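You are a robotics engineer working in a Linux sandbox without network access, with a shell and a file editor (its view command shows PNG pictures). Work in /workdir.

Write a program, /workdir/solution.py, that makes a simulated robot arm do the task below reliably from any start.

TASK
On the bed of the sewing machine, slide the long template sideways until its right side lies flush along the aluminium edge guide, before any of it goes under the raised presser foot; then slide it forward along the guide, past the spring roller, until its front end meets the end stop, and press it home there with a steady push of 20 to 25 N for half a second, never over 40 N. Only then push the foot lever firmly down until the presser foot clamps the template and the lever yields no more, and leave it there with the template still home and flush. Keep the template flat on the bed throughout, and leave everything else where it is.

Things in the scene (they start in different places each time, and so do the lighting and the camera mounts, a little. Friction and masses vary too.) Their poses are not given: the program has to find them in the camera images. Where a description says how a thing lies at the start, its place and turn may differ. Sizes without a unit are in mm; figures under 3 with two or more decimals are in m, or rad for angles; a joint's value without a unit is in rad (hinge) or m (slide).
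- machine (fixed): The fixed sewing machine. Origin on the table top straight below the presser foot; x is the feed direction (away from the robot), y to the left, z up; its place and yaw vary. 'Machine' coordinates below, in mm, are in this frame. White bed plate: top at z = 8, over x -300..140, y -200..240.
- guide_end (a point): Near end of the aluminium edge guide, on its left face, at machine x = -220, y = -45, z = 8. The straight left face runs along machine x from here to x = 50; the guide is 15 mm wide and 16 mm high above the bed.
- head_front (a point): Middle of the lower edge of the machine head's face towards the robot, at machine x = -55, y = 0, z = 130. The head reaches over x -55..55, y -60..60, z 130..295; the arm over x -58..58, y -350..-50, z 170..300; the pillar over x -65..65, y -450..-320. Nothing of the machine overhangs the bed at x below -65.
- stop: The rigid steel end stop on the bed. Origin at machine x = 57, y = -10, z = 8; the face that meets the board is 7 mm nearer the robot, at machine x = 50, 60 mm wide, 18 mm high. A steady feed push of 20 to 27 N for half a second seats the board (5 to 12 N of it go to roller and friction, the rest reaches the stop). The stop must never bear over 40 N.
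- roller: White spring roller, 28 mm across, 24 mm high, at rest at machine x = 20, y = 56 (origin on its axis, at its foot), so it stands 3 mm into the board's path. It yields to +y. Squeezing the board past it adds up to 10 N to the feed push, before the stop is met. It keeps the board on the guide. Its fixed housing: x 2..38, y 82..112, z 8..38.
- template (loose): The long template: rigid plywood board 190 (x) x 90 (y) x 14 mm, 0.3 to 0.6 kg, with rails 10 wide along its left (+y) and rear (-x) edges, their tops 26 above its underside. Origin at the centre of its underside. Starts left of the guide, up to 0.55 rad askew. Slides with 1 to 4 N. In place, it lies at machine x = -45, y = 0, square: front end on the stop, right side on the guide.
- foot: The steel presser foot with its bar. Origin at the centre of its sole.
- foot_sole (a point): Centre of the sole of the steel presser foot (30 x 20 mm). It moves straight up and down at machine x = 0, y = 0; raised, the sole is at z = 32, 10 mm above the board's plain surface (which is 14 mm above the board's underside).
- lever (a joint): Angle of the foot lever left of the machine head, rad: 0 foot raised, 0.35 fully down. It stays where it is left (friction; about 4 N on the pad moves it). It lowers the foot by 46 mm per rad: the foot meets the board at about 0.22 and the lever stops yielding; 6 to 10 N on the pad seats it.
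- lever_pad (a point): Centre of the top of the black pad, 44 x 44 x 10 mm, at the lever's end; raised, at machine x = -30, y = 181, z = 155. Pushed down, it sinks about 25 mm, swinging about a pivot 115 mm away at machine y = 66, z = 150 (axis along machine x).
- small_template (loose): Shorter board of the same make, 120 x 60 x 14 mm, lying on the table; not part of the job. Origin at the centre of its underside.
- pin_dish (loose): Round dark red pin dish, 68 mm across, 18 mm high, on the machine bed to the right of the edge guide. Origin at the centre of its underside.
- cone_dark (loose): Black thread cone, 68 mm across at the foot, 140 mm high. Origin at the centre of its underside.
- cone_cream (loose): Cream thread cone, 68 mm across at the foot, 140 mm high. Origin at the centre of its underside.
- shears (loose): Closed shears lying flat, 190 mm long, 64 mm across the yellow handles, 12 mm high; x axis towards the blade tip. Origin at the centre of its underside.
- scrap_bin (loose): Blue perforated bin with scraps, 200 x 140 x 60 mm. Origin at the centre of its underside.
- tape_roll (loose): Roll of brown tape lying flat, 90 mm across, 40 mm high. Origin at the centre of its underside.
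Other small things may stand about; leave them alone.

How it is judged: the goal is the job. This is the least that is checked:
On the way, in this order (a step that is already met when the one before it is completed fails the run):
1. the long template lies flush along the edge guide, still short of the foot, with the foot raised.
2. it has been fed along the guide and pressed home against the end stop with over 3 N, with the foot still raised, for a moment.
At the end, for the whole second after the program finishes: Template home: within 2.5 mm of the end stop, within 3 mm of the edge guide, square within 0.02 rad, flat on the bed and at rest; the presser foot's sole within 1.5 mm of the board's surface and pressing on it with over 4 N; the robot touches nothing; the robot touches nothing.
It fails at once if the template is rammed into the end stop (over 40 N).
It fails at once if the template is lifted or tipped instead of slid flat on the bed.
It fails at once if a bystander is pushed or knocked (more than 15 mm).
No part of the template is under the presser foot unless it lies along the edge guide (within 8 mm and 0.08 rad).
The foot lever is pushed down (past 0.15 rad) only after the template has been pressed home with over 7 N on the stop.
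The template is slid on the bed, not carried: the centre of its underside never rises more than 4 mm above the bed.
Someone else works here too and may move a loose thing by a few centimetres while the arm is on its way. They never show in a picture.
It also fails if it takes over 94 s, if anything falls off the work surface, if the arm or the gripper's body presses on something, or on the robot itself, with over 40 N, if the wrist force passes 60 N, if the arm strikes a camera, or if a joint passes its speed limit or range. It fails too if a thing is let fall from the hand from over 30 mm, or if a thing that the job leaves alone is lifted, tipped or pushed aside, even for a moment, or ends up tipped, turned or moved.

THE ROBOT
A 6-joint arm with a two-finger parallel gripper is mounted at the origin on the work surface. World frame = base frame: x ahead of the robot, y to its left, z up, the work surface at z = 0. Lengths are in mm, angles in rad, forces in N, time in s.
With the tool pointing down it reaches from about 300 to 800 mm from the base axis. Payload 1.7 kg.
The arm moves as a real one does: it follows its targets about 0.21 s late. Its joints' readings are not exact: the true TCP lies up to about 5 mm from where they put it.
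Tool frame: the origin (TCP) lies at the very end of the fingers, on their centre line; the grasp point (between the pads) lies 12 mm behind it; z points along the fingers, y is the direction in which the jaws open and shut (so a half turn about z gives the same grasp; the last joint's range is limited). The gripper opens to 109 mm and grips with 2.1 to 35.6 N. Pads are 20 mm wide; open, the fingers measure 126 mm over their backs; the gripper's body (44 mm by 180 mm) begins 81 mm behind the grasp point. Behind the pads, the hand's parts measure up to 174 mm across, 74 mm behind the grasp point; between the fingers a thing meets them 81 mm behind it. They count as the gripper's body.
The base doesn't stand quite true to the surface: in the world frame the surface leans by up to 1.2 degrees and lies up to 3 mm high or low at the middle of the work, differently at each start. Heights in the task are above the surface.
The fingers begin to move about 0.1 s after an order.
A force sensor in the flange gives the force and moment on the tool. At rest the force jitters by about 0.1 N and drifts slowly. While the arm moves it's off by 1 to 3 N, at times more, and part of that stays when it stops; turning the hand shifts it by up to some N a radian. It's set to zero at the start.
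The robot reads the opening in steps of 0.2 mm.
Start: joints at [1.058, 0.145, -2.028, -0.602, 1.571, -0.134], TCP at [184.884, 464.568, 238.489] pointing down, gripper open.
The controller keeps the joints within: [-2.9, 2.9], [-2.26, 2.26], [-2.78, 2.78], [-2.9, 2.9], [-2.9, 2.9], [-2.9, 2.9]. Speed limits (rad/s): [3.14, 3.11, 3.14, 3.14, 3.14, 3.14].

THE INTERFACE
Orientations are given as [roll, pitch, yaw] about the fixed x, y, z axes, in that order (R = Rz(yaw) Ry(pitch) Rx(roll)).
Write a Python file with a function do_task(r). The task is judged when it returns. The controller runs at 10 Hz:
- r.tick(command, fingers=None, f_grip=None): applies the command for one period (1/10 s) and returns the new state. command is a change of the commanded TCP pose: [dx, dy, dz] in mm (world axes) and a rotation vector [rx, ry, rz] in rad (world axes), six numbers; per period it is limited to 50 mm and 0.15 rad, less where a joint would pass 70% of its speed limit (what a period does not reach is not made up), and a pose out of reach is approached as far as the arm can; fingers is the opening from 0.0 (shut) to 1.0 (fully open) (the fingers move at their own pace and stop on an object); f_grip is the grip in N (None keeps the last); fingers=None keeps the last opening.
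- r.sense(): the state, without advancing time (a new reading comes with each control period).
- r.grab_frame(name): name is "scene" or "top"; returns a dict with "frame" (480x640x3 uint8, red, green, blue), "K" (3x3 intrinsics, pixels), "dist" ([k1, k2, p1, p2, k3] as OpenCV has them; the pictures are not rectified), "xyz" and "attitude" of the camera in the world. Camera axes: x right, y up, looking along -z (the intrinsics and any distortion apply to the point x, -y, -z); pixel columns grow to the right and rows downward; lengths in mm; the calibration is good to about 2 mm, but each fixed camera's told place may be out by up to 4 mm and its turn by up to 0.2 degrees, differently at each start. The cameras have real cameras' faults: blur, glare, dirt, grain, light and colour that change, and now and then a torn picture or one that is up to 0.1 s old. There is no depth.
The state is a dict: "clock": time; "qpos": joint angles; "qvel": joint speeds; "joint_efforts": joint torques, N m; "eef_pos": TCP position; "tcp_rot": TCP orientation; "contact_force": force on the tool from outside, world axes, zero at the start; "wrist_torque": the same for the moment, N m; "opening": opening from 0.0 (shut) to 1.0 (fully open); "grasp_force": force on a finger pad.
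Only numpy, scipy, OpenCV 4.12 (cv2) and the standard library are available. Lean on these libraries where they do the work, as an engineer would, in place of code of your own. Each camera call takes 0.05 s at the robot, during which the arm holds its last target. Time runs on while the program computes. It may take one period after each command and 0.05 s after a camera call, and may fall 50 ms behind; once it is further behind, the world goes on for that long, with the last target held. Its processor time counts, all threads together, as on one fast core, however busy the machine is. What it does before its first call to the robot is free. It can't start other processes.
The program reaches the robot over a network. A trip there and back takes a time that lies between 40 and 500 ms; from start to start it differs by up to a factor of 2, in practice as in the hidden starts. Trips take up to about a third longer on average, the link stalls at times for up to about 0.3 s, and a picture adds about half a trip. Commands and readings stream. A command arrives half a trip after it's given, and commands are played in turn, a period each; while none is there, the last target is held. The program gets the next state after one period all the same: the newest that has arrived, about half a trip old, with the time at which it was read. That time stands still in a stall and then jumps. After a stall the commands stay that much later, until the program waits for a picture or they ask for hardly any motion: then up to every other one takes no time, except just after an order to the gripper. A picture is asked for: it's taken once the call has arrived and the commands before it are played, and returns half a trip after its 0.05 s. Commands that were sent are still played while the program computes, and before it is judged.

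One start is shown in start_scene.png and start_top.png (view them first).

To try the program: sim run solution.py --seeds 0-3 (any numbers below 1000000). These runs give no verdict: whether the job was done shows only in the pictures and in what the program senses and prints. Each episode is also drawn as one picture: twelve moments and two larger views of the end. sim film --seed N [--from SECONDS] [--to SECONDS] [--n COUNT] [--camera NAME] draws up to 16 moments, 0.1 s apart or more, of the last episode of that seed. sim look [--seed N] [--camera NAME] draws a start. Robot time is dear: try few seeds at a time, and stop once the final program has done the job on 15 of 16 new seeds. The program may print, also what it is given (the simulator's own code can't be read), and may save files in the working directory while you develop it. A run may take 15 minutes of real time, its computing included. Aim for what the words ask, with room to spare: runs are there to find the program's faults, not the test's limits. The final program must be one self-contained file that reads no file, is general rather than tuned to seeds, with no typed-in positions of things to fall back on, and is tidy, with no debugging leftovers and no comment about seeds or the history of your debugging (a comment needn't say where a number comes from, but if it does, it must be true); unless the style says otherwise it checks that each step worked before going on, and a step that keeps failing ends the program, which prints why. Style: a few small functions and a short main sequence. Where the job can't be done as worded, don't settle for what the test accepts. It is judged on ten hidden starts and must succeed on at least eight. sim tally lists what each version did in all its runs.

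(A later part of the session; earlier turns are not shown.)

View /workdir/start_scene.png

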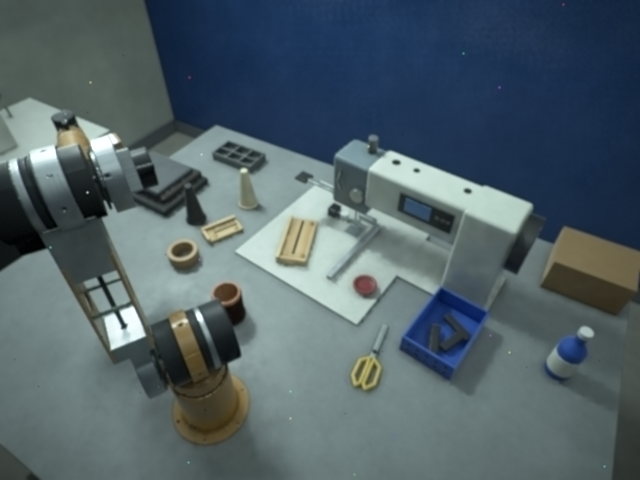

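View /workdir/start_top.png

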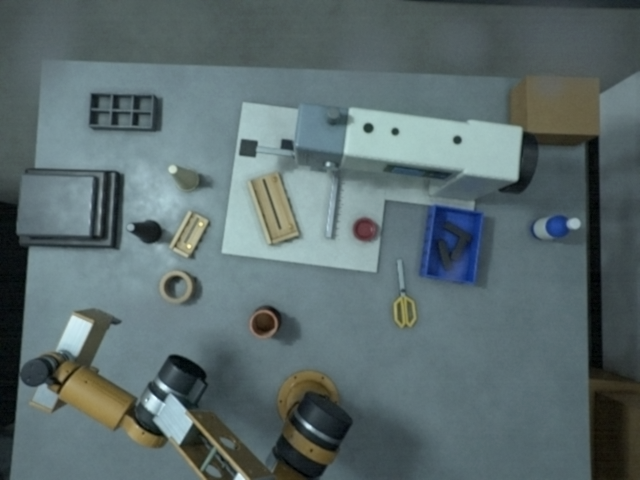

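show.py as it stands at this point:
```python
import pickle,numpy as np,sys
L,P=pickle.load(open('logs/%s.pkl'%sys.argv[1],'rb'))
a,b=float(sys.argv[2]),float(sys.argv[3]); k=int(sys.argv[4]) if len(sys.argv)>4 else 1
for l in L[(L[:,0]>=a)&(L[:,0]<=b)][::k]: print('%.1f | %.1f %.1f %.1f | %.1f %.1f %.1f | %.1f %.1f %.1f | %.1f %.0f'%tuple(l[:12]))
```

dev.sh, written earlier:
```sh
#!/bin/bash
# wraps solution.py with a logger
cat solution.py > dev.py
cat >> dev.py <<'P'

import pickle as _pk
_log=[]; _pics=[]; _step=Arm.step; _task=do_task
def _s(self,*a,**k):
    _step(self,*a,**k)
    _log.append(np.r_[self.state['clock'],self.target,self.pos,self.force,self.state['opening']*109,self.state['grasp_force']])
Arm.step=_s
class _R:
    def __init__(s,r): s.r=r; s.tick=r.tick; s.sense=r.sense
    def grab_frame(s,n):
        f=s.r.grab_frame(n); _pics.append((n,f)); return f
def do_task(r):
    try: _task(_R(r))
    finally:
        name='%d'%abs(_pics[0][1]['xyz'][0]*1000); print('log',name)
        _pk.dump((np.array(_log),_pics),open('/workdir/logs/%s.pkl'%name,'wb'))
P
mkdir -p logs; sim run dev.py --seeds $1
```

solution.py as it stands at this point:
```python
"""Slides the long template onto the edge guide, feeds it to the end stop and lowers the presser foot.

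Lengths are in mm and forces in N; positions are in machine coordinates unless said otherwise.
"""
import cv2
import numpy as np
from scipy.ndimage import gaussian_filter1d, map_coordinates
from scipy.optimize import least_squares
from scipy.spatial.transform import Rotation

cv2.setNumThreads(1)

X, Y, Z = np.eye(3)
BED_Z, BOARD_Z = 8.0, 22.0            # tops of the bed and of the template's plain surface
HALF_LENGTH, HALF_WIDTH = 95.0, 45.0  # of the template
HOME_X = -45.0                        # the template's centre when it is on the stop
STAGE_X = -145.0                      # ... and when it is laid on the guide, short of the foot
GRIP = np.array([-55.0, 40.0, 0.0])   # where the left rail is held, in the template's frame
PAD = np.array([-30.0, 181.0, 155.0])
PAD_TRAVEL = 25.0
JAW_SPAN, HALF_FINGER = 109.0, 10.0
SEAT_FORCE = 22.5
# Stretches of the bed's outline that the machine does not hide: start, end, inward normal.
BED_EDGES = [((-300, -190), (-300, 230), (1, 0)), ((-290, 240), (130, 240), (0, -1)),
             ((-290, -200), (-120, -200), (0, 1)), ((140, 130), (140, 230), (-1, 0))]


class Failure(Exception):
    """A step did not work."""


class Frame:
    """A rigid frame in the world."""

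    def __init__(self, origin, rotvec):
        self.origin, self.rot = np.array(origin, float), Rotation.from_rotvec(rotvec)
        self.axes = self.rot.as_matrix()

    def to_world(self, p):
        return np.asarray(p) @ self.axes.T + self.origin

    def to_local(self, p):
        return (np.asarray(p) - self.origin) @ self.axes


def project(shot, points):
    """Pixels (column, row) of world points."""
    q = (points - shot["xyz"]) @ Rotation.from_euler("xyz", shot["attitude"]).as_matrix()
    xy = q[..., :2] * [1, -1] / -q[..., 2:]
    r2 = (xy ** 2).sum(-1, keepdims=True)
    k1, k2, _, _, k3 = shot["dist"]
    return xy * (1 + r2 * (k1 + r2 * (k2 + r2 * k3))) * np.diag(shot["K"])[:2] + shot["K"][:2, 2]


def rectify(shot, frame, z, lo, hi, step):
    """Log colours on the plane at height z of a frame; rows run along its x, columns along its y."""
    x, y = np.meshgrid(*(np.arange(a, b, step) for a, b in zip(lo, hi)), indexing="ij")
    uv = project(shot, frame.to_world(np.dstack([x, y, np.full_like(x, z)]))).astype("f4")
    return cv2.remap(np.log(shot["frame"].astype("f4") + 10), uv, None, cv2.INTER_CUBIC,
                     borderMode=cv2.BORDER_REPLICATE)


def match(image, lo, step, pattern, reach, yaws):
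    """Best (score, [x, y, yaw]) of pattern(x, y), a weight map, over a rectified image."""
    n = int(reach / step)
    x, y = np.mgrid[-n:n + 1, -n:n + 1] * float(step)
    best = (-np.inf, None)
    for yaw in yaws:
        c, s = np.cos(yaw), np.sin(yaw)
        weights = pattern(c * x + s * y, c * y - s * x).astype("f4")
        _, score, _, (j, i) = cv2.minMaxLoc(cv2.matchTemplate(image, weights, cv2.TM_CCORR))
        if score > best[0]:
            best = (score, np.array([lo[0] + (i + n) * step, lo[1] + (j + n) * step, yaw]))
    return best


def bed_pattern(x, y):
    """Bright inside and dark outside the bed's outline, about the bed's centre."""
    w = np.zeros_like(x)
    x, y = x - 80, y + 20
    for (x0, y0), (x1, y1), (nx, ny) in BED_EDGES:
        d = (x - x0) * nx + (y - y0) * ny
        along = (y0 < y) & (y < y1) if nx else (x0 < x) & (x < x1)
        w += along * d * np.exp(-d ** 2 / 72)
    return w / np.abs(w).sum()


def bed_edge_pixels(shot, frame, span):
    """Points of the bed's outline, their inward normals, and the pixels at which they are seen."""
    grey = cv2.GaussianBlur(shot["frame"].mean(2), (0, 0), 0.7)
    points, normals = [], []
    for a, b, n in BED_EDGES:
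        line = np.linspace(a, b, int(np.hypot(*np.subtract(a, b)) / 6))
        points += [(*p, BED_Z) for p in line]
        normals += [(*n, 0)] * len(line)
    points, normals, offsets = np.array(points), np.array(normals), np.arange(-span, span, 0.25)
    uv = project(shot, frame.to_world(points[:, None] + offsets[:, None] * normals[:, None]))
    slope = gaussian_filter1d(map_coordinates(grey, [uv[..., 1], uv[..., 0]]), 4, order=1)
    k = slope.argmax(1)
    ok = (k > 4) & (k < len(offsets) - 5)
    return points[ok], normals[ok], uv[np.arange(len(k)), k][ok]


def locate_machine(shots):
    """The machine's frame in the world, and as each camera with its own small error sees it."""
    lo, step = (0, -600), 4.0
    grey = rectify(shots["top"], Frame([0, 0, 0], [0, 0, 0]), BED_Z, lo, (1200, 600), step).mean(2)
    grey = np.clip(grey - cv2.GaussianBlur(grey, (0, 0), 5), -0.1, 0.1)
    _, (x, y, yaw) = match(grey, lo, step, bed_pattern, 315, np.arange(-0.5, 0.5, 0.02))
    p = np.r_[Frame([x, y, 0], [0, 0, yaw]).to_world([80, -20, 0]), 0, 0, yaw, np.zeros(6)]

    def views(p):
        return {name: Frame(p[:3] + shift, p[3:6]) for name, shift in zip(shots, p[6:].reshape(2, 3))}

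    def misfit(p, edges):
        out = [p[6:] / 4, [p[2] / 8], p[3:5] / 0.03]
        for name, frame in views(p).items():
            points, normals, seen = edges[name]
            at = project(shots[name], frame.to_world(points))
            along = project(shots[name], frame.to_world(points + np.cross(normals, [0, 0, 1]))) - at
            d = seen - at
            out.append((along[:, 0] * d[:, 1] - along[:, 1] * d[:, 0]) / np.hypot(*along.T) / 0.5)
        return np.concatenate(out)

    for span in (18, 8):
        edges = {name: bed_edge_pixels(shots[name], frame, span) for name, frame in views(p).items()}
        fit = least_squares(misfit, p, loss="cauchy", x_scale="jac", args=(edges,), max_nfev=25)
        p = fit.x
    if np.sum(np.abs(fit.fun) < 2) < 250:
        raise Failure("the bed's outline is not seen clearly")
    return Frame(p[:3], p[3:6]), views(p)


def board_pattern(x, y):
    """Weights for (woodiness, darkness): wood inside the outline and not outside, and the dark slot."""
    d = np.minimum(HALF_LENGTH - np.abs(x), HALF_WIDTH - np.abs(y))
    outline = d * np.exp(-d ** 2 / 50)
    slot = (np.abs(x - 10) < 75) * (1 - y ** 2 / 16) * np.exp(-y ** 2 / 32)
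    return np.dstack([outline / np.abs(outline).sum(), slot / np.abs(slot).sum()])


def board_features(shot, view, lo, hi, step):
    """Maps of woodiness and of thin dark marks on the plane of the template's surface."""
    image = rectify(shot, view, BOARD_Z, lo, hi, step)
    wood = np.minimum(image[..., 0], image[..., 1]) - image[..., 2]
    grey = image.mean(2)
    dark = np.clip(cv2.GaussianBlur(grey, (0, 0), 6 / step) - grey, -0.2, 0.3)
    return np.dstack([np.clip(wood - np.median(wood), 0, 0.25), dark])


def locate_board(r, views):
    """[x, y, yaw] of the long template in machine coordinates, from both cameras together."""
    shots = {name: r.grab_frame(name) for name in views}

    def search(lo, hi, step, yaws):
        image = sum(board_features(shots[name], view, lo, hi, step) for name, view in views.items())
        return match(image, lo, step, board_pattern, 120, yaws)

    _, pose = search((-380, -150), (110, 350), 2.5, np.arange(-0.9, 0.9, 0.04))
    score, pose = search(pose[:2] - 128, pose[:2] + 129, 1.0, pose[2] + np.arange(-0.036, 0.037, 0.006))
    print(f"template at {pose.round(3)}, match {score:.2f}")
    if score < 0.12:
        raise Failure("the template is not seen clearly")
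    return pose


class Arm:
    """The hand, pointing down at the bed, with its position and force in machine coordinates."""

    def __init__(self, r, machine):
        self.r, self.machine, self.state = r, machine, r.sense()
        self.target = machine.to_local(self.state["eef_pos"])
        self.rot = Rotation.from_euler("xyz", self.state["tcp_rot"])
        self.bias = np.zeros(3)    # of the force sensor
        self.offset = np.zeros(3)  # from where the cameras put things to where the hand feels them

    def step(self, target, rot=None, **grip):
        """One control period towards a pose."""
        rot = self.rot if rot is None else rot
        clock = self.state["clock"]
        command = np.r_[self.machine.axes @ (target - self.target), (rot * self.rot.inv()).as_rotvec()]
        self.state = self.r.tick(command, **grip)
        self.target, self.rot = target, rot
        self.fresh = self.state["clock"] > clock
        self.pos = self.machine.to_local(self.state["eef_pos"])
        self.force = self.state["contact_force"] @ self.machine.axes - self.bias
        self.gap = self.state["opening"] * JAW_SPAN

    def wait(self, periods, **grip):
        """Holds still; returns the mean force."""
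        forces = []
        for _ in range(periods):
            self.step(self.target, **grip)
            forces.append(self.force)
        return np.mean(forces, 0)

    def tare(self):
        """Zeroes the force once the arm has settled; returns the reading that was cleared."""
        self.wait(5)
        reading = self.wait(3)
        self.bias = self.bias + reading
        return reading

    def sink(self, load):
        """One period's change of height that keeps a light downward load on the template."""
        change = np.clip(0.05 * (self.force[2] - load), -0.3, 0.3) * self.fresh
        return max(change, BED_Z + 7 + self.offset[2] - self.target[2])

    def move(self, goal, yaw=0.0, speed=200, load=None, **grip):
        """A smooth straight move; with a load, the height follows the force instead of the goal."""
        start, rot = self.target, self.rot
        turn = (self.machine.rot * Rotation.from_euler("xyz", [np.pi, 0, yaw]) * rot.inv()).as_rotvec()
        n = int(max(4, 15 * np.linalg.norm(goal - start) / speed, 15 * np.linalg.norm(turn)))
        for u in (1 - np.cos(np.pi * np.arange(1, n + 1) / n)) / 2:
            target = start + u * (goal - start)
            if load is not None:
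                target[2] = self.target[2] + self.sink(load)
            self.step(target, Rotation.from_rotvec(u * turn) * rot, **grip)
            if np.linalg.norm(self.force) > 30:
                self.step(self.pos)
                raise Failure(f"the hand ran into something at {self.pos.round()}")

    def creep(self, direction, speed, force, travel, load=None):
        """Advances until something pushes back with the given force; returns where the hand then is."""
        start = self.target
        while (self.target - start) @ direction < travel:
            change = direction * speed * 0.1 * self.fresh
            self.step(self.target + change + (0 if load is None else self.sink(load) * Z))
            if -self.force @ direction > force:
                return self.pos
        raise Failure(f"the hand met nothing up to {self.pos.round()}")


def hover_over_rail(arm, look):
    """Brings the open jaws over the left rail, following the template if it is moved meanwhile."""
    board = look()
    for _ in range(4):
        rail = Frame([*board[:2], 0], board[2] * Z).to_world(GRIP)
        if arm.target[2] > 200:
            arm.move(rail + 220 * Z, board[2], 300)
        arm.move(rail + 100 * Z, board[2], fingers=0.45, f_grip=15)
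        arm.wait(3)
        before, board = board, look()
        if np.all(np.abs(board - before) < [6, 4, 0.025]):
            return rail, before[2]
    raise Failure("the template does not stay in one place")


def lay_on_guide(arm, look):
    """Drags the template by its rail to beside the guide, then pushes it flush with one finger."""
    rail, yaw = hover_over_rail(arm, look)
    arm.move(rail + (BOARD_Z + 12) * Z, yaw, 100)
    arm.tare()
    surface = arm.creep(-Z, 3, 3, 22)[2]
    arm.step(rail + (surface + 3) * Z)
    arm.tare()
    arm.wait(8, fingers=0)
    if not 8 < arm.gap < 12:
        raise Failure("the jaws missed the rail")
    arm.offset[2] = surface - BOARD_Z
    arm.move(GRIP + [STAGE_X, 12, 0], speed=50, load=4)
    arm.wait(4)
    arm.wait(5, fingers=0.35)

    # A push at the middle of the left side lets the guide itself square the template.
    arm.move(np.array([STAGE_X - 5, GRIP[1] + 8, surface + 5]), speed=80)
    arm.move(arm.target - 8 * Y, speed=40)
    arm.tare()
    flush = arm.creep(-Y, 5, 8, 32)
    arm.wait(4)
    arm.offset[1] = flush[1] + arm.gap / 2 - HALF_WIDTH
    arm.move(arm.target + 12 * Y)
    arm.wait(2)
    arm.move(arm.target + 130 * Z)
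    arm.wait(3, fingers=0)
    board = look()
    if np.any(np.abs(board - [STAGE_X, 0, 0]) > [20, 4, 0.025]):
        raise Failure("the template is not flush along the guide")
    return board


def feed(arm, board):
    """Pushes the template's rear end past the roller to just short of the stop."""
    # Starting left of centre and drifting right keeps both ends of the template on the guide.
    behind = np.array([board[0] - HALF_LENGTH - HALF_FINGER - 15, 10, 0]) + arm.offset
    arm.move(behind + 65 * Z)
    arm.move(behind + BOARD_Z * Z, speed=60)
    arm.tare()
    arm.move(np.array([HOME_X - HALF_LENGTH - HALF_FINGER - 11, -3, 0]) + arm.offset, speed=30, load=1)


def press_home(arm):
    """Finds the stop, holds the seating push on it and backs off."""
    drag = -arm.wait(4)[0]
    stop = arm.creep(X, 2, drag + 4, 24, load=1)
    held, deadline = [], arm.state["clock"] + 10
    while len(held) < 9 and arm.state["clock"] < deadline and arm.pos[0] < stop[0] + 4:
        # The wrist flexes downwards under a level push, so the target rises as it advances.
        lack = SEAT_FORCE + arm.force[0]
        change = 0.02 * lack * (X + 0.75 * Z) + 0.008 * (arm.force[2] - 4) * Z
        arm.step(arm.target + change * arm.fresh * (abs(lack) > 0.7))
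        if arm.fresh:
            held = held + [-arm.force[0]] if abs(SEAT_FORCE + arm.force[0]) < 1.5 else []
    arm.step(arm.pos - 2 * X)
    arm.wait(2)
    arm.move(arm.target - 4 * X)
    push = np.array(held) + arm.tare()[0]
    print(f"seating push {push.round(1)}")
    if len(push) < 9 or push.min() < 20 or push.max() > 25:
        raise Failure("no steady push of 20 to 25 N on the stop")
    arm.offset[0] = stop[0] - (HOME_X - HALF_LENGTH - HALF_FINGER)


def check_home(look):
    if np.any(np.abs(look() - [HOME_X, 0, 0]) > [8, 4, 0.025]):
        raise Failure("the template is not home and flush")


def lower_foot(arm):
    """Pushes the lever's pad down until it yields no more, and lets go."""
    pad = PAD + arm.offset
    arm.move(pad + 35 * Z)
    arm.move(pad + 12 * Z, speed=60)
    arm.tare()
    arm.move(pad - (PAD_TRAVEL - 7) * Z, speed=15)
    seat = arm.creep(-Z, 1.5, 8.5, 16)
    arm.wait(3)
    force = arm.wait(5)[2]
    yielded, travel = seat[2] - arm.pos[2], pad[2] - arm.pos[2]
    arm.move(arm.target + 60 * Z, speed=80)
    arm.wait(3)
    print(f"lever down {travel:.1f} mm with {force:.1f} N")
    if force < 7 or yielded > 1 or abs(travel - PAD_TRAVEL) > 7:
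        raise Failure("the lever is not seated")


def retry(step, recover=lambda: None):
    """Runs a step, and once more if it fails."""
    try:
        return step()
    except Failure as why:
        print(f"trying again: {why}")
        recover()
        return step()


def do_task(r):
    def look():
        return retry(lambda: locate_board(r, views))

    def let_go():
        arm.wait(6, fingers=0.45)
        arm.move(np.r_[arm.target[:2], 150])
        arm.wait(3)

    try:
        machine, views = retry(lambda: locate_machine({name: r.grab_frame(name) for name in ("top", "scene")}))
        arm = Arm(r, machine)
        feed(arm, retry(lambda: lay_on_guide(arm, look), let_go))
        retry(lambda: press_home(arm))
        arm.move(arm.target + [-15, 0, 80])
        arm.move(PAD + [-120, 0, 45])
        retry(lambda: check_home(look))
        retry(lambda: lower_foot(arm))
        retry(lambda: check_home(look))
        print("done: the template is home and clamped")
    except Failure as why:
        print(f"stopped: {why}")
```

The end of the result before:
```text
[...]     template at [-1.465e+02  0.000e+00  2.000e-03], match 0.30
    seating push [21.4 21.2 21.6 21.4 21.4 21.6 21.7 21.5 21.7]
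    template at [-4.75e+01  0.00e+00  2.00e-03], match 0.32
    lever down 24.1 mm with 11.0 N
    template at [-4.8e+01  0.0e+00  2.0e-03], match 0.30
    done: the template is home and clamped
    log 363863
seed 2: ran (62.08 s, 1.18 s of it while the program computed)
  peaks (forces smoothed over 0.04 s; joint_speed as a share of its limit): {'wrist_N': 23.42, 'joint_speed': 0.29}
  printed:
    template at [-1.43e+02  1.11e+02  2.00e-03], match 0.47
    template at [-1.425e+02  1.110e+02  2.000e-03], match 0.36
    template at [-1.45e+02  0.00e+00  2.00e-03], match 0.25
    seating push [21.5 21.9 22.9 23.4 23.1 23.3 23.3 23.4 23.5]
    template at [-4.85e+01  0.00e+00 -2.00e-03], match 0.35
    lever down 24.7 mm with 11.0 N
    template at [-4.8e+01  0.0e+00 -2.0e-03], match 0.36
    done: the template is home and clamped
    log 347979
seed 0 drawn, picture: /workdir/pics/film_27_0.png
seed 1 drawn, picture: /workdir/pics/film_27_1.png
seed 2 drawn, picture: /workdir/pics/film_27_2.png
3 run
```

```bash
cd /workdir; for n in 358251 363863; do python3 - $n <<'E'
import pickle,numpy as np,sys,os
L,P=pickle.load(open('logs/%s.pkl'%sys.argv[1],'rb'))
t=L[np.linalg.norm(L[:,7:10],axis=1).argmax(),0]
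os.system('python3 show.py %s %f %f'%(sys.argv[1],t-1.2,t+0.8)); print()
E
done; python3 show.py 358251 11 17 2; echo; python3 show.py 358251 27 48 2
```

```text
37.3 | -151.8 0.2 20.1 | -151.8 0.8 21.3 | -4.5 4.2 1.3 | 0.5 2
37.4 | -151.6 0.2 20.1 | -151.6 0.8 21.3 | -4.3 4.1 1.0 | 0.5 2
37.5 | -151.4 0.2 20.1 | -151.4 0.8 21.3 | -4.4 3.9 1.2 | 0.5 2
37.6 | -151.2 0.2 20.1 | -151.3 0.8 21.2 | -6.9 4.1 3.7 | 0.5 3
37.7 | -151.0 0.2 20.3 | -151.3 0.8 21.3 | -9.5 3.5 6.5 | 0.5 5
37.8 | -150.7 0.2 20.5 | -151.3 0.8 21.2 | -12.2 3.5 9.7 | 0.5 6
37.9 | -150.5 0.2 20.7 | -151.3 0.8 21.2 | -15.6 3.3 13.4 | 0.5 8
38.0 | -150.4 0.2 20.9 | -151.3 0.8 21.2 | -18.6 3.1 17.8 | 0.5 9
38.1 | -150.3 0.2 21.0 | -151.3 0.8 21.2 | -21.7 3.3 21.3 | 0.5 11
38.2 | -150.3 0.2 21.2 | -151.3 0.8 21.1 | -24.0 2.7 25.0 | 0.5 12
38.3 | -150.3 0.2 21.3 | -151.3 0.8 21.1 | -25.9 2.8 27.6 | 0.5 13
38.4 | -150.4 0.2 21.5 | -151.2 0.8 21.1 | -26.8 2.4 29.6 | 0.5 13
38.5 | -150.5 0.2 21.6 | -151.2 0.8 21.1 | -26.9 2.6 30.5 | 0.5 14
38.6 | -150.6 0.2 21.7 | -151.3 0.7 20.8 | -18.3 2.2 18.4 | 0.5 9
38.7 | -150.5 0.2 21.9 | -151.3 0.7 20.8 | -18.9 2.5 19.2 | 0.5 9
38.8 | -150.4 0.2 22.1 | -151.3 0.7 20.8 | -18.6 2.2 19.2 | 0.5 9
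38.9 | -150.3 0.2 22.3 | -151.3 0.7 20.8 | -18.9 2.4 19.1 | 0.5 9
39.0 | -150.3 0.2 22.5 | -151.3 0.7 20.7 | -13.8 3.5 14.6 | 0.5 7
39.1 | -150.1 0.2 22.7 | -151.3 0.7 20.7 | -13.7 3.6 14.1 | 0.5 7
39.2 | -149.9 0.2 22.9 | -151.3 0.7 20.7 | -12.3 3.8 11.4 | 0.5 6
39.3 | -149.7 0.2 23.1 | -151.3 0.6 20.7 | -11.7 3.9 10.2 | 0.5 6

41.8 | -145.2 -4.5 20.8 | -146.9 -2.9 20.4 | -11.7 6.6 6.2 | 0.5 5
41.9 | -145.0 -4.5 21.0 | -146.9 -2.9 20.4 | -14.5 7.1 9.0 | 0.5 7
42.0 | -144.8 -4.5 21.2 | -146.9 -2.8 20.4 | -17.2 7.3 12.1 | 0.5 8
42.1 | -144.7 -4.5 21.3 | -146.9 -2.9 20.4 | -20.0 7.3 16.0 | 0.5 10
42.2 | -144.7 -4.5 21.5 | -146.9 -2.9 20.3 | -22.8 8.0 19.3 | 0.5 11
42.3 | -144.7 -4.5 21.5 | -146.9 -2.9 20.3 | -25.1 8.2 22.4 | 0.5 12
42.4 | -144.7 -4.5 21.6 | -146.9 -2.8 20.3 | -26.7 8.5 24.4 | 0.5 13
42.5 | -144.8 -4.5 21.7 | -146.9 -2.9 20.3 | -27.2 8.5 25.6 | 0.5 13
42.6 | -144.9 -4.5 21.8 | -146.9 -2.9 20.3 | -27.3 8.5 25.8 | 0.5 13
42.7 | -145.0 -4.5 21.9 | -146.9 -2.9 20.3 | -27.0 8.6 26.2 | 0.5 13
42.8 | -145.1 -4.5 22.0 | -146.8 -2.9 20.3 | -27.1 8.5 26.2 | 0.5 13
42.9 | -145.2 -4.5 22.1 | -146.9 -2.8 20.3 | -27.1 8.4 26.2 | 0.5 13
43.0 | -145.3 -4.5 22.2 | -146.9 -2.8 20.3 | -27.0 8.5 26.4 | 0.5 13
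43.1 | -145.4 -4.5 22.3 | -146.8 -2.9 20.3 | -26.9 8.3 26.0 | 0.5 13
43.2 | -145.4 -4.5 22.4 | -146.9 -2.8 20.3 | -26.9 8.4 26.5 | 0.5 13
43.3 | -145.5 -4.5 22.5 | -146.9 -2.9 20.3 | -25.7 8.1 24.2 | 0.5 12
43.4 | -145.6 -4.5 22.7 | -146.9 -2.9 20.4 | -21.8 6.8 20.0 | 0.5 11
43.5 | -145.6 -4.5 22.8 | -146.9 -2.8 20.4 | -20.3 6.1 18.2 | 0.5 10
43.6 | -145.5 -4.5 22.9 | -146.9 -2.8 20.4 | -18.3 5.8 16.2 | 0.5 9
43.7 | -145.5 -4.5 23.1 | -146.9 -2.8 20.4 | -15.9 5.1 13.8 | 0.5 8
43.8 | -145.3 -4.5 23.3 | -147.0 -2.8 20.4 | -13.5 4.3 11.3 | 0.5 7

11.0 | -196.5 150.2 25.3 | -195.8 150.8 22.6 | -0.0 -0.4 0.6 | 49.1 0
11.2 | -196.5 150.2 25.3 | -195.9 150.9 24.9 | -0.1 -0.1 -0.3 | 49.1 0
11.4 | -196.5 150.2 25.3 | -195.8 150.9 26.1 | -0.3 -0.3 -0.7 | 49.1 0
11.6 | -196.5 150.2 25.3 | -195.8 150.9 26.3 | -0.5 -0.1 -0.3 | 49.1 0
11.8 | -196.5 150.2 25.3 | -195.8 150.9 26.4 | 0.3 0.2 0.3 | 46.5 0
12.0 | -196.5 150.2 25.3 | -195.8 150.9 26.4 | 0.1 0.0 -0.1 | 17.8 0
12.2 | -196.5 150.2 25.3 | -195.9 151.1 26.4 | -0.2 0.8 0.4 | 9.8 15
12.4 | -196.5 150.2 25.3 | -195.9 151.1 26.4 | 0.2 0.7 0.2 | 9.8 15
12.6 | -196.5 149.1 25.0 | -195.9 151.1 26.4 | 0.1 0.5 0.5 | 9.8 15
12.8 | -196.6 146.0 24.6 | -196.0 150.9 26.4 | 0.3 3.2 6.6 | 9.8 15
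13.0 | -196.8 140.8 25.0 | -196.2 148.8 26.4 | 0.3 3.3 9.2 | 9.8 15
13.2 | -197.0 134.0 25.6 | -196.4 144.2 26.4 | 0.2 3.5 8.4 | 9.8 15
13.4 | -197.3 125.7 26.0 | -197.0 137.7 26.5 | 0.4 4.3 7.5 | 9.8 15
13.6 | -197.7 116.3 26.3 | -197.6 129.7 26.5 | -0.1 3.0 5.2 | 9.8 15
13.8 | -198.0 106.2 26.4 | -198.1 120.5 26.6 | -0.5 3.0 4.8 | 9.8 15
14.0 | -198.4 96.0 26.4 | -198.3 110.2 26.7 | -0.5 2.6 3.7 | 9.8 15
14.2 | -198.8 85.9 26.4 | -198.6 99.7 26.8 | 0.3 3.2 2.6 | 9.8 15
14.4 | -199.1 76.6 26.2 | -198.8 89.5 26.8 | -0.1 2.4 1.6 | 9.8 15
14.6 | -199.4 68.2 26.0 | -198.9 79.9 26.9 | 0.1 2.2 1.8 | 9.8 15
14.8 | -199.7 61.4 25.8 | -199.0 71.4 26.9 | -0.4 3.1 3.0 | 9.8 15
15.0 | -199.8 56.2 25.7 | -199.0 64.2 27.0 | -0.2 3.1 3.9 | 9.8 15
15.2 | -200.0 53.1 25.8 | -199.1 58.6 27.1 | 0.2 4.1 6.1 | 9.8 15
15.4 | -200.0 52.0 26.0 | -199.2 54.7 27.1 | 0.6 3.8 5.7 | 9.8 15
15.6 | -200.0 52.0 26.0 | -199.4 52.9 27.1 | 1.1 3.9 5.3 | 9.8 15
15.8 | -200.0 52.0 26.0 | -199.4 52.5 27.1 | 0.8 3.9 5.1 | 9.8 15
16.0 | -200.0 52.0 26.0 | -199.7 52.2 26.9 | 0.6 1.3 0.2 | 12.3 0
16.2 | -200.0 52.0 26.0 | -200.1 51.9 26.6 | 0.5 1.5 0.3 | 36.4 0
16.4 | -198.5 51.9 26.0 | -200.1 51.9 26.6 | 0.2 1.5 0.4 | 38.2 0
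16.6 | -187.5 51.0 26.3 | -200.1 51.8 26.6 | 0.3 1.6 0.3 | 38.2 0
16.8 | -170.7 49.7 26.8 | -192.4 51.7 28.3 | 0.3 1.8 1.1 | 38.2 0

27.2 | -266.2 13.1 22.2 | -266.8 13.6 23.2 | 0.2 -0.2 -0.2 | 0.5 0
27.4 | -264.8 12.9 22.1 | -266.5 13.6 23.2 | 0.1 0.0 -0.4 | 0.5 0
27.6 | -262.7 12.6 22.0 | -265.3 13.7 23.6 | 0.1 0.1 -0.2 | 0.5 0
27.8 | -259.9 12.3 21.9 | -263.6 13.9 23.8 | -0.2 0.4 -0.1 | 0.5 0
28.0 | -256.5 11.9 21.8 | -262.5 14.0 22.8 | -0.2 -0.1 -0.3 | 0.5 0
28.2 | -252.6 11.4 21.6 | -260.1 13.4 22.1 | 0.2 0.3 -0.3 | 0.5 0
28.4 | -248.1 10.8 21.5 | -256.9 12.4 21.5 | -0.0 0.4 0.3 | 0.5 0
28.4 | -243.1 10.2 21.4 | -255.9 12.2 21.4 | -0.6 0.3 0.4 | 0.5 0
28.8 | -237.8 9.6 21.4 | -248.3 11.3 21.9 | -1.0 1.0 -0.7 | 0.5 0
29.0 | -232.1 8.9 21.3 | -244.2 10.9 22.1 | -1.4 1.8 -0.1 | 0.5 1
29.2 | -226.2 8.2 21.2 | -239.0 10.3 22.2 | -0.6 0.8 0.0 | 0.5 1
29.4 | -220.2 7.4 21.1 | -233.4 9.6 22.2 | -1.7 1.3 0.3 | 0.5 1
29.6 | -214.0 6.7 21.0 | -227.5 8.9 22.2 | -1.7 1.9 -1.0 | 0.5 1
29.8 | -207.8 5.9 20.8 | -221.3 8.0 22.5 | -1.4 2.0 -0.3 | 0.5 1
30.0 | -201.8 5.2 20.6 | -214.9 7.3 22.9 | -0.9 1.5 -1.1 | 0.5 0
30.1 | -195.9 4.4 20.4 | -208.6 6.6 23.2 | -2.1 1.1 1.3 | 0.5 1
30.4 | -190.2 3.7 20.4 | -202.9 5.8 22.0 | -1.5 0.7 0.5 | 0.5 1
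30.6 | -184.9 3.1 20.4 | -197.3 5.1 21.4 | -2.0 0.9 1.2 | 0.5 1
30.8 | -179.9 2.5 20.4 | -191.7 4.4 21.1 | -2.0 2.0 0.5 | 0.5 1
31.0 | -175.4 1.9 20.7 | -186.9 4.1 21.0 | -8.0 4.0 6.4 | 0.5 4
31.2 | -171.5 1.4 21.1 | -181.9 4.0 21.0 | -5.4 5.3 2.5 | 0.5 3
31.4 | -168.1 1.0 21.2 | -177.5 3.3 20.8 | -5.0 5.6 1.0 | 0.5 2
31.6 | -165.3 0.7 21.2 | -173.7 2.6 20.9 | -4.0 3.5 -1.1 | 0.5 2
31.8 | -163.2 0.4 21.0 | -169.8 2.0 21.2 | -3.9 4.0 -1.5 | 0.5 2
32.0 | -161.8 0.3 20.7 | -166.3 1.5 21.7 | -3.7 3.5 -2.0 | 0.5 2
32.2 | -161.1 0.2 20.4 | -163.8 1.0 21.7 | -3.7 4.0 -1.2 | 0.5 2
32.4 | -161.0 0.2 20.3 | -162.1 0.8 21.5 | -3.6 3.4 -1.7 | 0.5 2
32.6 | -161.0 0.2 20.3 | -161.1 0.8 21.3 | -4.2 4.1 -0.6 | 0.5 2
32.8 | -160.8 0.2 20.2 | -160.7 0.8 21.3 | -4.3 3.9 -0.3 | 0.5 2
33.0 | -160.4 0.2 20.1 | -160.4 0.7 21.3 | -4.2 3.9 -0.8 | 0.5 2
33.2 | -160.0 0.2 20.0 | -160.0 0.7 21.3 | -4.3 4.3 0.9 | 0.5 2
33.4 | -159.6 0.2 20.0 | -159.5 0.8 21.3 | -4.4 3.9 1.4 | 0.5 2
33.6 | -159.2 0.2 20.1 | -159.2 0.8 21.3 | -4.5 3.9 1.3 | 0.5 2
33.8 | -158.8 0.2 20.1 | -158.8 0.8 21.3 | -4.6 4.2 0.9 | 0.5 2
34.0 | -158.4 0.2 20.1 | -158.4 0.8 21.3 | -4.5 3.9 1.1 | 0.5 2
34.2 | -158.0 0.2 20.1 | -158.0 0.8 21.3 | -4.7 3.9 1.2 | 0.5 2
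34.4 | -157.6 0.2 20.1 | -157.6 0.8 21.3 | -4.2 4.2 0.9 | 0.5 2
34.6 | -157.2 0.2 20.1 | -157.2 0.8 21.3 | -4.7 4.2 0.7 | 0.5 2
34.8 | -156.8 0.2 20.1 | -156.8 0.8 21.3 | -4.2 4.2 1.2 | 0.5 2
35.0 | -156.4 0.2 20.1 | -156.4 0.8 21.3 | -4.3 3.8 0.9 | 0.5 2
35.2 | -156.0 0.2 20.1 | -156.0 0.8 21.3 | -4.1 3.9 0.6 | 0.5 2
35.4 | -155.6 0.2 20.1 | -155.6 0.8 21.3 | -4.5 4.1 0.9 | 0.5 2
35.6 | -155.2 0.2 20.1 | -155.2 0.8 21.3 | -4.6 3.7 1.0 | 0.5 2
35.8 | -154.8 0.2 20.1 | -154.8 0.8 21.3 | -4.4 4.1 0.9 | 0.5 2
36.0 | -154.4 0.2 20.1 | -154.4 0.8 21.3 | -4.8 4.1 1.1 | 0.5 2
36.2 | -154.0 0.2 20.1 | -154.0 0.8 21.3 | -4.8 4.1 1.3 | 0.5 2
36.4 | -153.6 0.2 20.1 | -153.6 0.8 21.3 | -4.7 4.2 0.9 | 0.5 2
36.6 | -153.2 0.2 20.1 | -153.2 0.8 21.3 | -4.4 4.2 0.8 | 0.5 2
36.8 | -152.8 0.2 20.1 | -152.8 0.8 21.3 | -4.8 4.3 1.1 | 0.5 2
37.0 | -152.4 0.2 20.1 | -152.4 0.8 21.3 | -4.5 4.5 1.3 | 0.5 2
37.2 | -152.0 0.2 20.1 | -152.0 0.8 21.3 | -4.7 4.4 1.2 | 0.5 2
37.4 | -151.6 0.2 20.1 | -151.6 0.8 21.3 | -4.3 4.1 1.0 | 0.5 2
37.6 | -151.2 0.2 20.1 | -151.3 0.8 21.2 | -6.9 4.1 3.7 | 0.5 3
37.8 | -150.7 0.2 20.5 | -151.3 0.8 21.2 | -12.2 3.5 9.7 | 0.5 6
38.0 | -150.4 0.2 20.9 | -151.3 0.8 21.2 | -18.6 3.1 17.8 | 0.5 9
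38.2 | -150.3 0.2 21.2 | -151.3 0.8 21.1 | -24.0 2.7 25.0 | 0.5 12
38.4 | -150.4 0.2 21.5 | -151.2 0.8 21.1 | -26.8 2.4 29.6 | 0.5 13
38.6 | -150.6 0.2 21.7 | -151.3 0.7 20.8 | -18.3 2.2 18.4 | 0.5 9
38.8 | -150.4 0.2 22.1 | -151.3 0.7 20.8 | -18.6 2.2 19.2 | 0.5 9
39.0 | -150.3 0.2 22.5 | -151.3 0.7 20.7 | -13.8 3.5 14.6 | 0.5 7
39.2 | -149.9 0.2 22.9 | -151.3 0.7 20.7 | -12.3 3.8 11.4 | 0.5 6
39.4 | -149.5 0.2 23.3 | -151.4 0.6 20.7 | -11.5 4.1 9.4 | 0.5 6
39.6 | -149.1 0.2 23.7 | -151.4 0.6 20.8 | -11.5 3.8 8.0 | 0.5 6
39.8 | -148.6 0.2 24.1 | -151.4 0.6 20.8 | -12.1 3.7 7.4 | 0.5 6
40.0 | -148.2 0.2 24.5 | -151.4 0.7 20.8 | -12.9 4.1 6.5 | 0.5 6
40.2 | -147.8 0.2 24.8 | -151.4 0.7 20.8 | -13.5 3.8 5.9 | 0.5 7
40.4 | -147.5 0.2 25.1 | -151.4 0.7 20.8 | -14.2 3.8 5.7 | 0.5 7
40.6 | -147.1 0.2 25.4 | -151.4 0.6 20.8 | -14.8 3.5 5.5 | 0.5 8
40.8 | -146.8 0.2 25.6 | -151.4 0.6 20.8 | -15.7 3.6 5.3 | 0.5 8
41.0 | -146.6 0.2 25.8 | -151.4 0.6 20.8 | -16.4 3.6 5.3 | 0.5 8
41.2 | -146.3 0.2 26.0 | -151.4 0.7 20.9 | -16.9 3.3 5.2 | 0.5 9
41.4 | -146.1 0.2 26.2 | -151.4 0.6 20.9 | -17.8 3.6 4.6 | 0.5 9
41.6 | -145.9 0.2 26.3 | -151.4 0.7 20.9 | -18.2 3.5 4.8 | 0.5 9
41.8 | -145.8 0.2 26.5 | -151.4 0.7 20.9 | -18.7 3.7 4.6 | 0.5 9
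42.0 | -145.6 0.2 26.6 | -151.4 0.6 20.9 | -19.0 3.3 4.8 | 0.5 10
42.2 | -145.5 0.2 26.7 | -151.4 0.6 20.9 | -19.2 3.4 4.2 | 0.5 10
42.4 | -145.4 0.2 26.8 | -151.4 0.6 20.9 | -19.6 3.1 4.2 | 0.5 10
42.6 | -145.3 0.2 26.9 | -151.4 0.6 20.9 | -20.1 3.5 4.3 | 0.5 10
42.8 | -145.2 0.2 27.0 | -151.4 0.6 20.9 | -20.4 3.2 4.3 | 0.5 10
43.0 | -145.1 0.2 27.1 | -151.4 0.6 20.9 | -20.4 3.3 4.4 | 0.5 10
43.2 | -145.0 0.2 27.1 | -151.4 0.7 20.9 | -20.8 3.3 4.4 | 0.5 10
43.4 | -144.9 0.2 27.2 | -151.4 0.6 20.9 | -20.9 3.3 4.3 | 0.5 11
43.6 | -144.9 0.2 27.2 | -151.4 0.6 20.9 | -21.0 3.4 4.4 | 0.5 11
43.8 | -144.8 0.2 27.3 | -151.4 0.6 20.9 | -21.4 3.3 4.3 | 0.5 11
43.9 | -144.8 0.2 27.3 | -151.4 0.7 20.9 | -21.2 3.1 4.2 | 0.5 11
44.2 | -144.7 0.2 27.3 | -151.4 0.6 20.9 | -21.5 3.1 4.2 | 0.5 11
44.4 | -153.4 0.6 20.9 | -151.4 0.6 20.9 | -21.6 3.0 4.0 | 0.5 11
44.6 | -153.4 0.6 20.9 | -151.4 0.7 21.5 | -10.7 3.5 -2.3 | 0.5 5
44.8 | -155.4 0.6 20.9 | -151.4 0.5 21.8 | -2.9 2.2 -2.3 | 0.5 1
45.0 | -157.4 0.6 20.9 | -152.5 0.2 22.3 | 0.9 0.2 -0.7 | 0.5 0
45.2 | -157.4 0.6 20.9 | -156.2 -0.1 21.0 | 0.4 -0.3 -0.2 | 0.5 0
45.4 | -157.4 0.6 20.9 | -157.3 0.1 20.7 | 0.5 -0.1 -0.2 | 0.5 0
45.6 | -157.4 0.6 20.9 | -157.5 0.2 20.6 | 0.4 -0.2 -0.3 | 0.5 0
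45.8 | -157.4 0.6 20.9 | -157.2 0.3 21.3 | 0.2 0.3 -0.1 | 0.5 0
46.0 | -161.2 0.6 40.9 | -157.2 0.8 21.9 | 0.4 0.1 -0.8 | 0.5 0
46.2 | -168.7 0.6 80.9 | -159.1 1.0 33.6 | 0.2 0.4 -1.3 | 0.5 0
46.4 | -172.4 0.6 100.9 | -163.8 1.3 67.4 | -0.9 -0.1 -1.5 | 0.5 0
46.6 | -171.4 8.4 105.2 | -167.6 1.6 97.4 | 0.5 0.4 0.4 | 0.5 0
46.8 | -168.7 30.5 117.3 | -173.2 5.5 101.8 | -1.0 0.3 0.1 | 0.5 0
47.0 | -164.7 63.0 135.2 | -170.7 22.4 111.6 | -0.1 0.9 -1.1 | 0.5 0
47.2 | -160.0 100.2 155.6 | -166.6 50.6 127.6 | 0.1 -1.1 0.2 | 0.5 0
47.4 | -155.6 135.9 175.2 | -161.9 85.7 146.9 | 1.1 0.2 -0.4 | 0.5 0
47.6 | -152.1 163.8 190.5 | -157.4 122.0 166.9 | 0.3 -0.3 -0.9 | 0.5 0
47.8 | -150.2 179.0 198.9 | -153.9 153.0 184.1 | 0.0 0.8 -0.4 | 0.5 0
```

```bash
cd /workdir; python3 - <<'E'
s=open('solution.py').read()
def rep(a,b):
    global s
    assert a in s,a
    s=s.replace(a,b)
rep('''    stop = arm.creep(X, 2, drag + 4, 24, load=1)
''','''    stop = arm.creep(X, 2, drag + 3.5, 24, load=1)
    arm.step(np.r_[arm.target[:2], stop[2] + 1.2])  # takes up the joints' dead band
    arm.wait(5)
''')
rep("0.02 * lack * (X + 0.75 * Z)","0.025 * lack * (X + 0.8 * Z)")
rep("abs(lack) > 0.7","abs(lack) > 0.4")
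rep("arm.step(arm.pos - 2 * X)","arm.step(arm.pos - [3, 0, 1.5])")
rep("arm.move(arm.target - 4 * X)","arm.move(arm.target - 3 * X)")
rep("HALF_FINGER - 15, 10, 0]","HALF_FINGER - 15, 7, 0]")
rep("HALF_FINGER - 11, -3, 0]) + arm.offset, speed=30, load=1)","HALF_FINGER - 11, 0, 0]) + arm.offset, speed=30, load=2)")
rep('''print(f"template at {pose.round(3)}, match {score:.2f}")''','''print(f"template at x {pose[0]:.1f}, y {pose[1]:.1f}, yaw {pose[2]:.3f}; match {score:.2f}")''')
open('solution.py','w').write(s)
E
cat > summ.py <<'E'
import pickle,numpy as np,sys,re
for n in re.findall(r'log (\d+)',open(sys.argv[1]).read()):
    L,P=pickle.load(open('logs/%s.pkl'%n,'rb'))
    g=(L[:,10]>8)&(L[:,10]<12)&(L[:,11]>10); f=(L[:,10]<2)&(L[:,3]<40)&(L[:,7]<-1.5)
    if not f.any(): print(n,'no feed'); continue
    k=np.where(f)[0][L[f,7].argmin()]
    print(n,'slide Fz %.1f..%.1f'%(L[g,9].min(),L[g,9].max()),'feed Fz %.1f..%.1f z %.1f..%.1f'%(L[f,9].min(),L[f,9].max(),L[f,6].min(),L[f,6].max()),'max push',L[k,7:10].round(1),'at',L[k,[0,4,5]].round(1),'touch z %.1f'%L[(L[:,10]>45),6].min())
E
./dev.sh 0,1,3,4,6,7 | tee o.txt | grep -v drawn; python3 summ.py o.txt
```

```text
seed 0: ran (61.49 s, 1.19 s of it while the program computed)
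  peaks (forces smoothed over 0.04 s; joint_speed as a share of its limit): {'wrist_N': 24.32, 'joint_speed': 0.27}
  printed:
    template at x -149.5, y 101.0, yaw -0.180; match 0.36
    template at x -151.5, y 101.0, yaw -0.174; match 0.24
    template at x -146.0, y 0.0, yaw -0.002; match 0.23
    seating push [21.2 21.3 21.2 21.4 21.7 21.5 21.8 21.9 22. ]
    template at x -47.5, y 0.0, yaw 0.002; match 0.24
    lever down 24.6 mm with 10.1 N
    template at x -47.5, y 0.0, yaw 0.002; match 0.23
    done: the template is home and clamped
    log 358251
seed 1: ran (62.26 s, 1.18 s of it while the program computed)
  peaks (forces smoothed over 0.04 s; joint_speed as a share of its limit): {'wrist_N': 33.88, 'joint_speed': 0.27}
  printed:
    template at x -155.5, y 104.0, yaw -0.100; match 0.43
    template at x -155.5, y 104.0, yaw -0.094; match 0.35
    template at x -146.5, y 0.0, yaw 0.002; match 0.30
    seating push [23.2 23.3 23.3 23.4 23.4 23.4 23.5 23.4 21.6]
    template at x -47.5, y 0.0, yaw 0.002; match 0.32
    lever down 24.1 mm with 10.5 N
    template at x -48.0, y 0.0, yaw 0.002; match 0.30
    done: the template is home and clamped
    log 363863
seed 3: ran (61.98 s, 0.97 s of it while the program computed)
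  peaks (forces smoothed over 0.04 s; joint_speed as a share of its limit): {'wrist_N': 22.23, 'joint_speed': 0.33}
  printed:
    template at x -165.5, y 106.0, yaw -0.374; match 0.32
    template at x -163.5, y 105.0, yaw -0.368; match 0.25
    template at x -143.5, y 0.0, yaw -0.002; match 0.27
    seating push [21.3 21.4 21.5 21.8 21.9 22.1 22.1 22.1 22.5]
    template at x -50.0, y -1.0, yaw -0.016; match 0.25
    lever down 25.5 mm with 10.9 N
    template at x -50.0, y 0.0, yaw 0.002; match 0.26
    done: the template is home and clamped
    log 340442
seed 4: ran (65.6 s, 1.05 s of it while the program computed)
  peaks (forces smoothed over 0.04 s; joint_speed as a share of its limit): {'wrist_N': 35.87, 'joint_speed': 0.27}
  printed:
    template at x -146.5, y 102.5, yaw -0.358; match 0.37
    template at x -148.5, y 103.5, yaw -0.358; match 0.32
    template at x -146.5, y 0.0, yaw 0.002; match 0.31
    seating push [21.5 21.5 21.9 21.9 22.2 22.1 22.3 22.3 22.4]
    template at x -46.5, y 0.0, yaw -0.002; match 0.29
    lever down 24.3 mm with 10.4 N
    template at x -46.5, y 0.0, yaw -0.002; match 0.27
    done: the template is home and clamped
    log 358454
seed 6: ran (64.03 s, 1.05 s of it while the program computed)
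  peaks (forces smoothed over 0.04 s; joint_speed as a share of its limit): {'wrist_N': 22.86, 'joint_speed': 0.28}
  printed:
    template at x -139.0, y 112.5, yaw -0.186; match 0.42
    template at x -139.0, y 112.5, yaw -0.186; match 0.30
    template at x -141.5, y 1.0, yaw 0.002; match 0.31
    seating push [21.4 21.4 21.6 22.  22.  22.2 22.3 22.3 22.5]
    template at x -44.0, y 1.0, yaw 0.004; match 0.27
    lever down 25.2 mm with 11.8 N
    template at x -46.0, y 1.0, yaw 0.004; match 0.26
    done: the template is home and clamped
    log 397790
seed 7: ran (31.19 s, 1.26 s of it while the program computed)
  peaks (forces smoothed over 0.04 s; joint_speed as a share of its limit): {'wrist_N': 14.41, 'joint_speed': 0.3}
  printed:
    template at x -157.0, y 121.5, yaw 0.352; match 0.35
    template at x -158.5, y 121.0, yaw 0.352; match 0.25
    template at x -147.5, y 1.0, yaw 0.032; match 0.15
    trying again: the template is not flush along the guide
    template at x -145.5, y 1.0, yaw 0.002; match 0.15
    template at x -79.0, y 0.0, yaw -0.002; match 0.16
    template at x -148.5, y 1.0, yaw 0.026; match 0.16
    template at x -81.5, y 0.0, yaw -0.002; match 0.16
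    template at x -148.5, y 1.0, yaw 0.032; match 0.17
    stopped: the template does not stay in one place
    log 328327
6 run
358251 slide Fz -0.0..9.3 feed Fz -1.5..20.3 z 19.1..22.4 max push [-21.9   2.2   3.9] at [  42.9 -151.4    3.3] touch z 22.3
363863 slide Fz -3.3..12.5 feed Fz -1.4..23.4 z 19.5..21.2 max push [-23.5   7.5  23.2] at [  43.4 -146.9    0. ] touch z 22.0
340442 slide Fz -3.0..13.2 feed Fz -2.9..7.6 z 20.2..24.7 max push [-22.6  -0.1  -0.8] at [  42.7 -151.     3.2] touch z 24.4
358454 slide Fz 1.3..7.2 feed Fz -3.5..26.6 z 19.4..22.2 max push [-23.5   0.8  26.6] at [  42.4 -146.4    3.7] touch z 22.7
397790 slide Fz -3.6..12.3 feed Fz -3.0..15.3 z 16.4..19.7 max push [-22.6  -1.8  -1. ] at [  44.7 -148.6    3.2] touch z 21.1
328327 no feed
```

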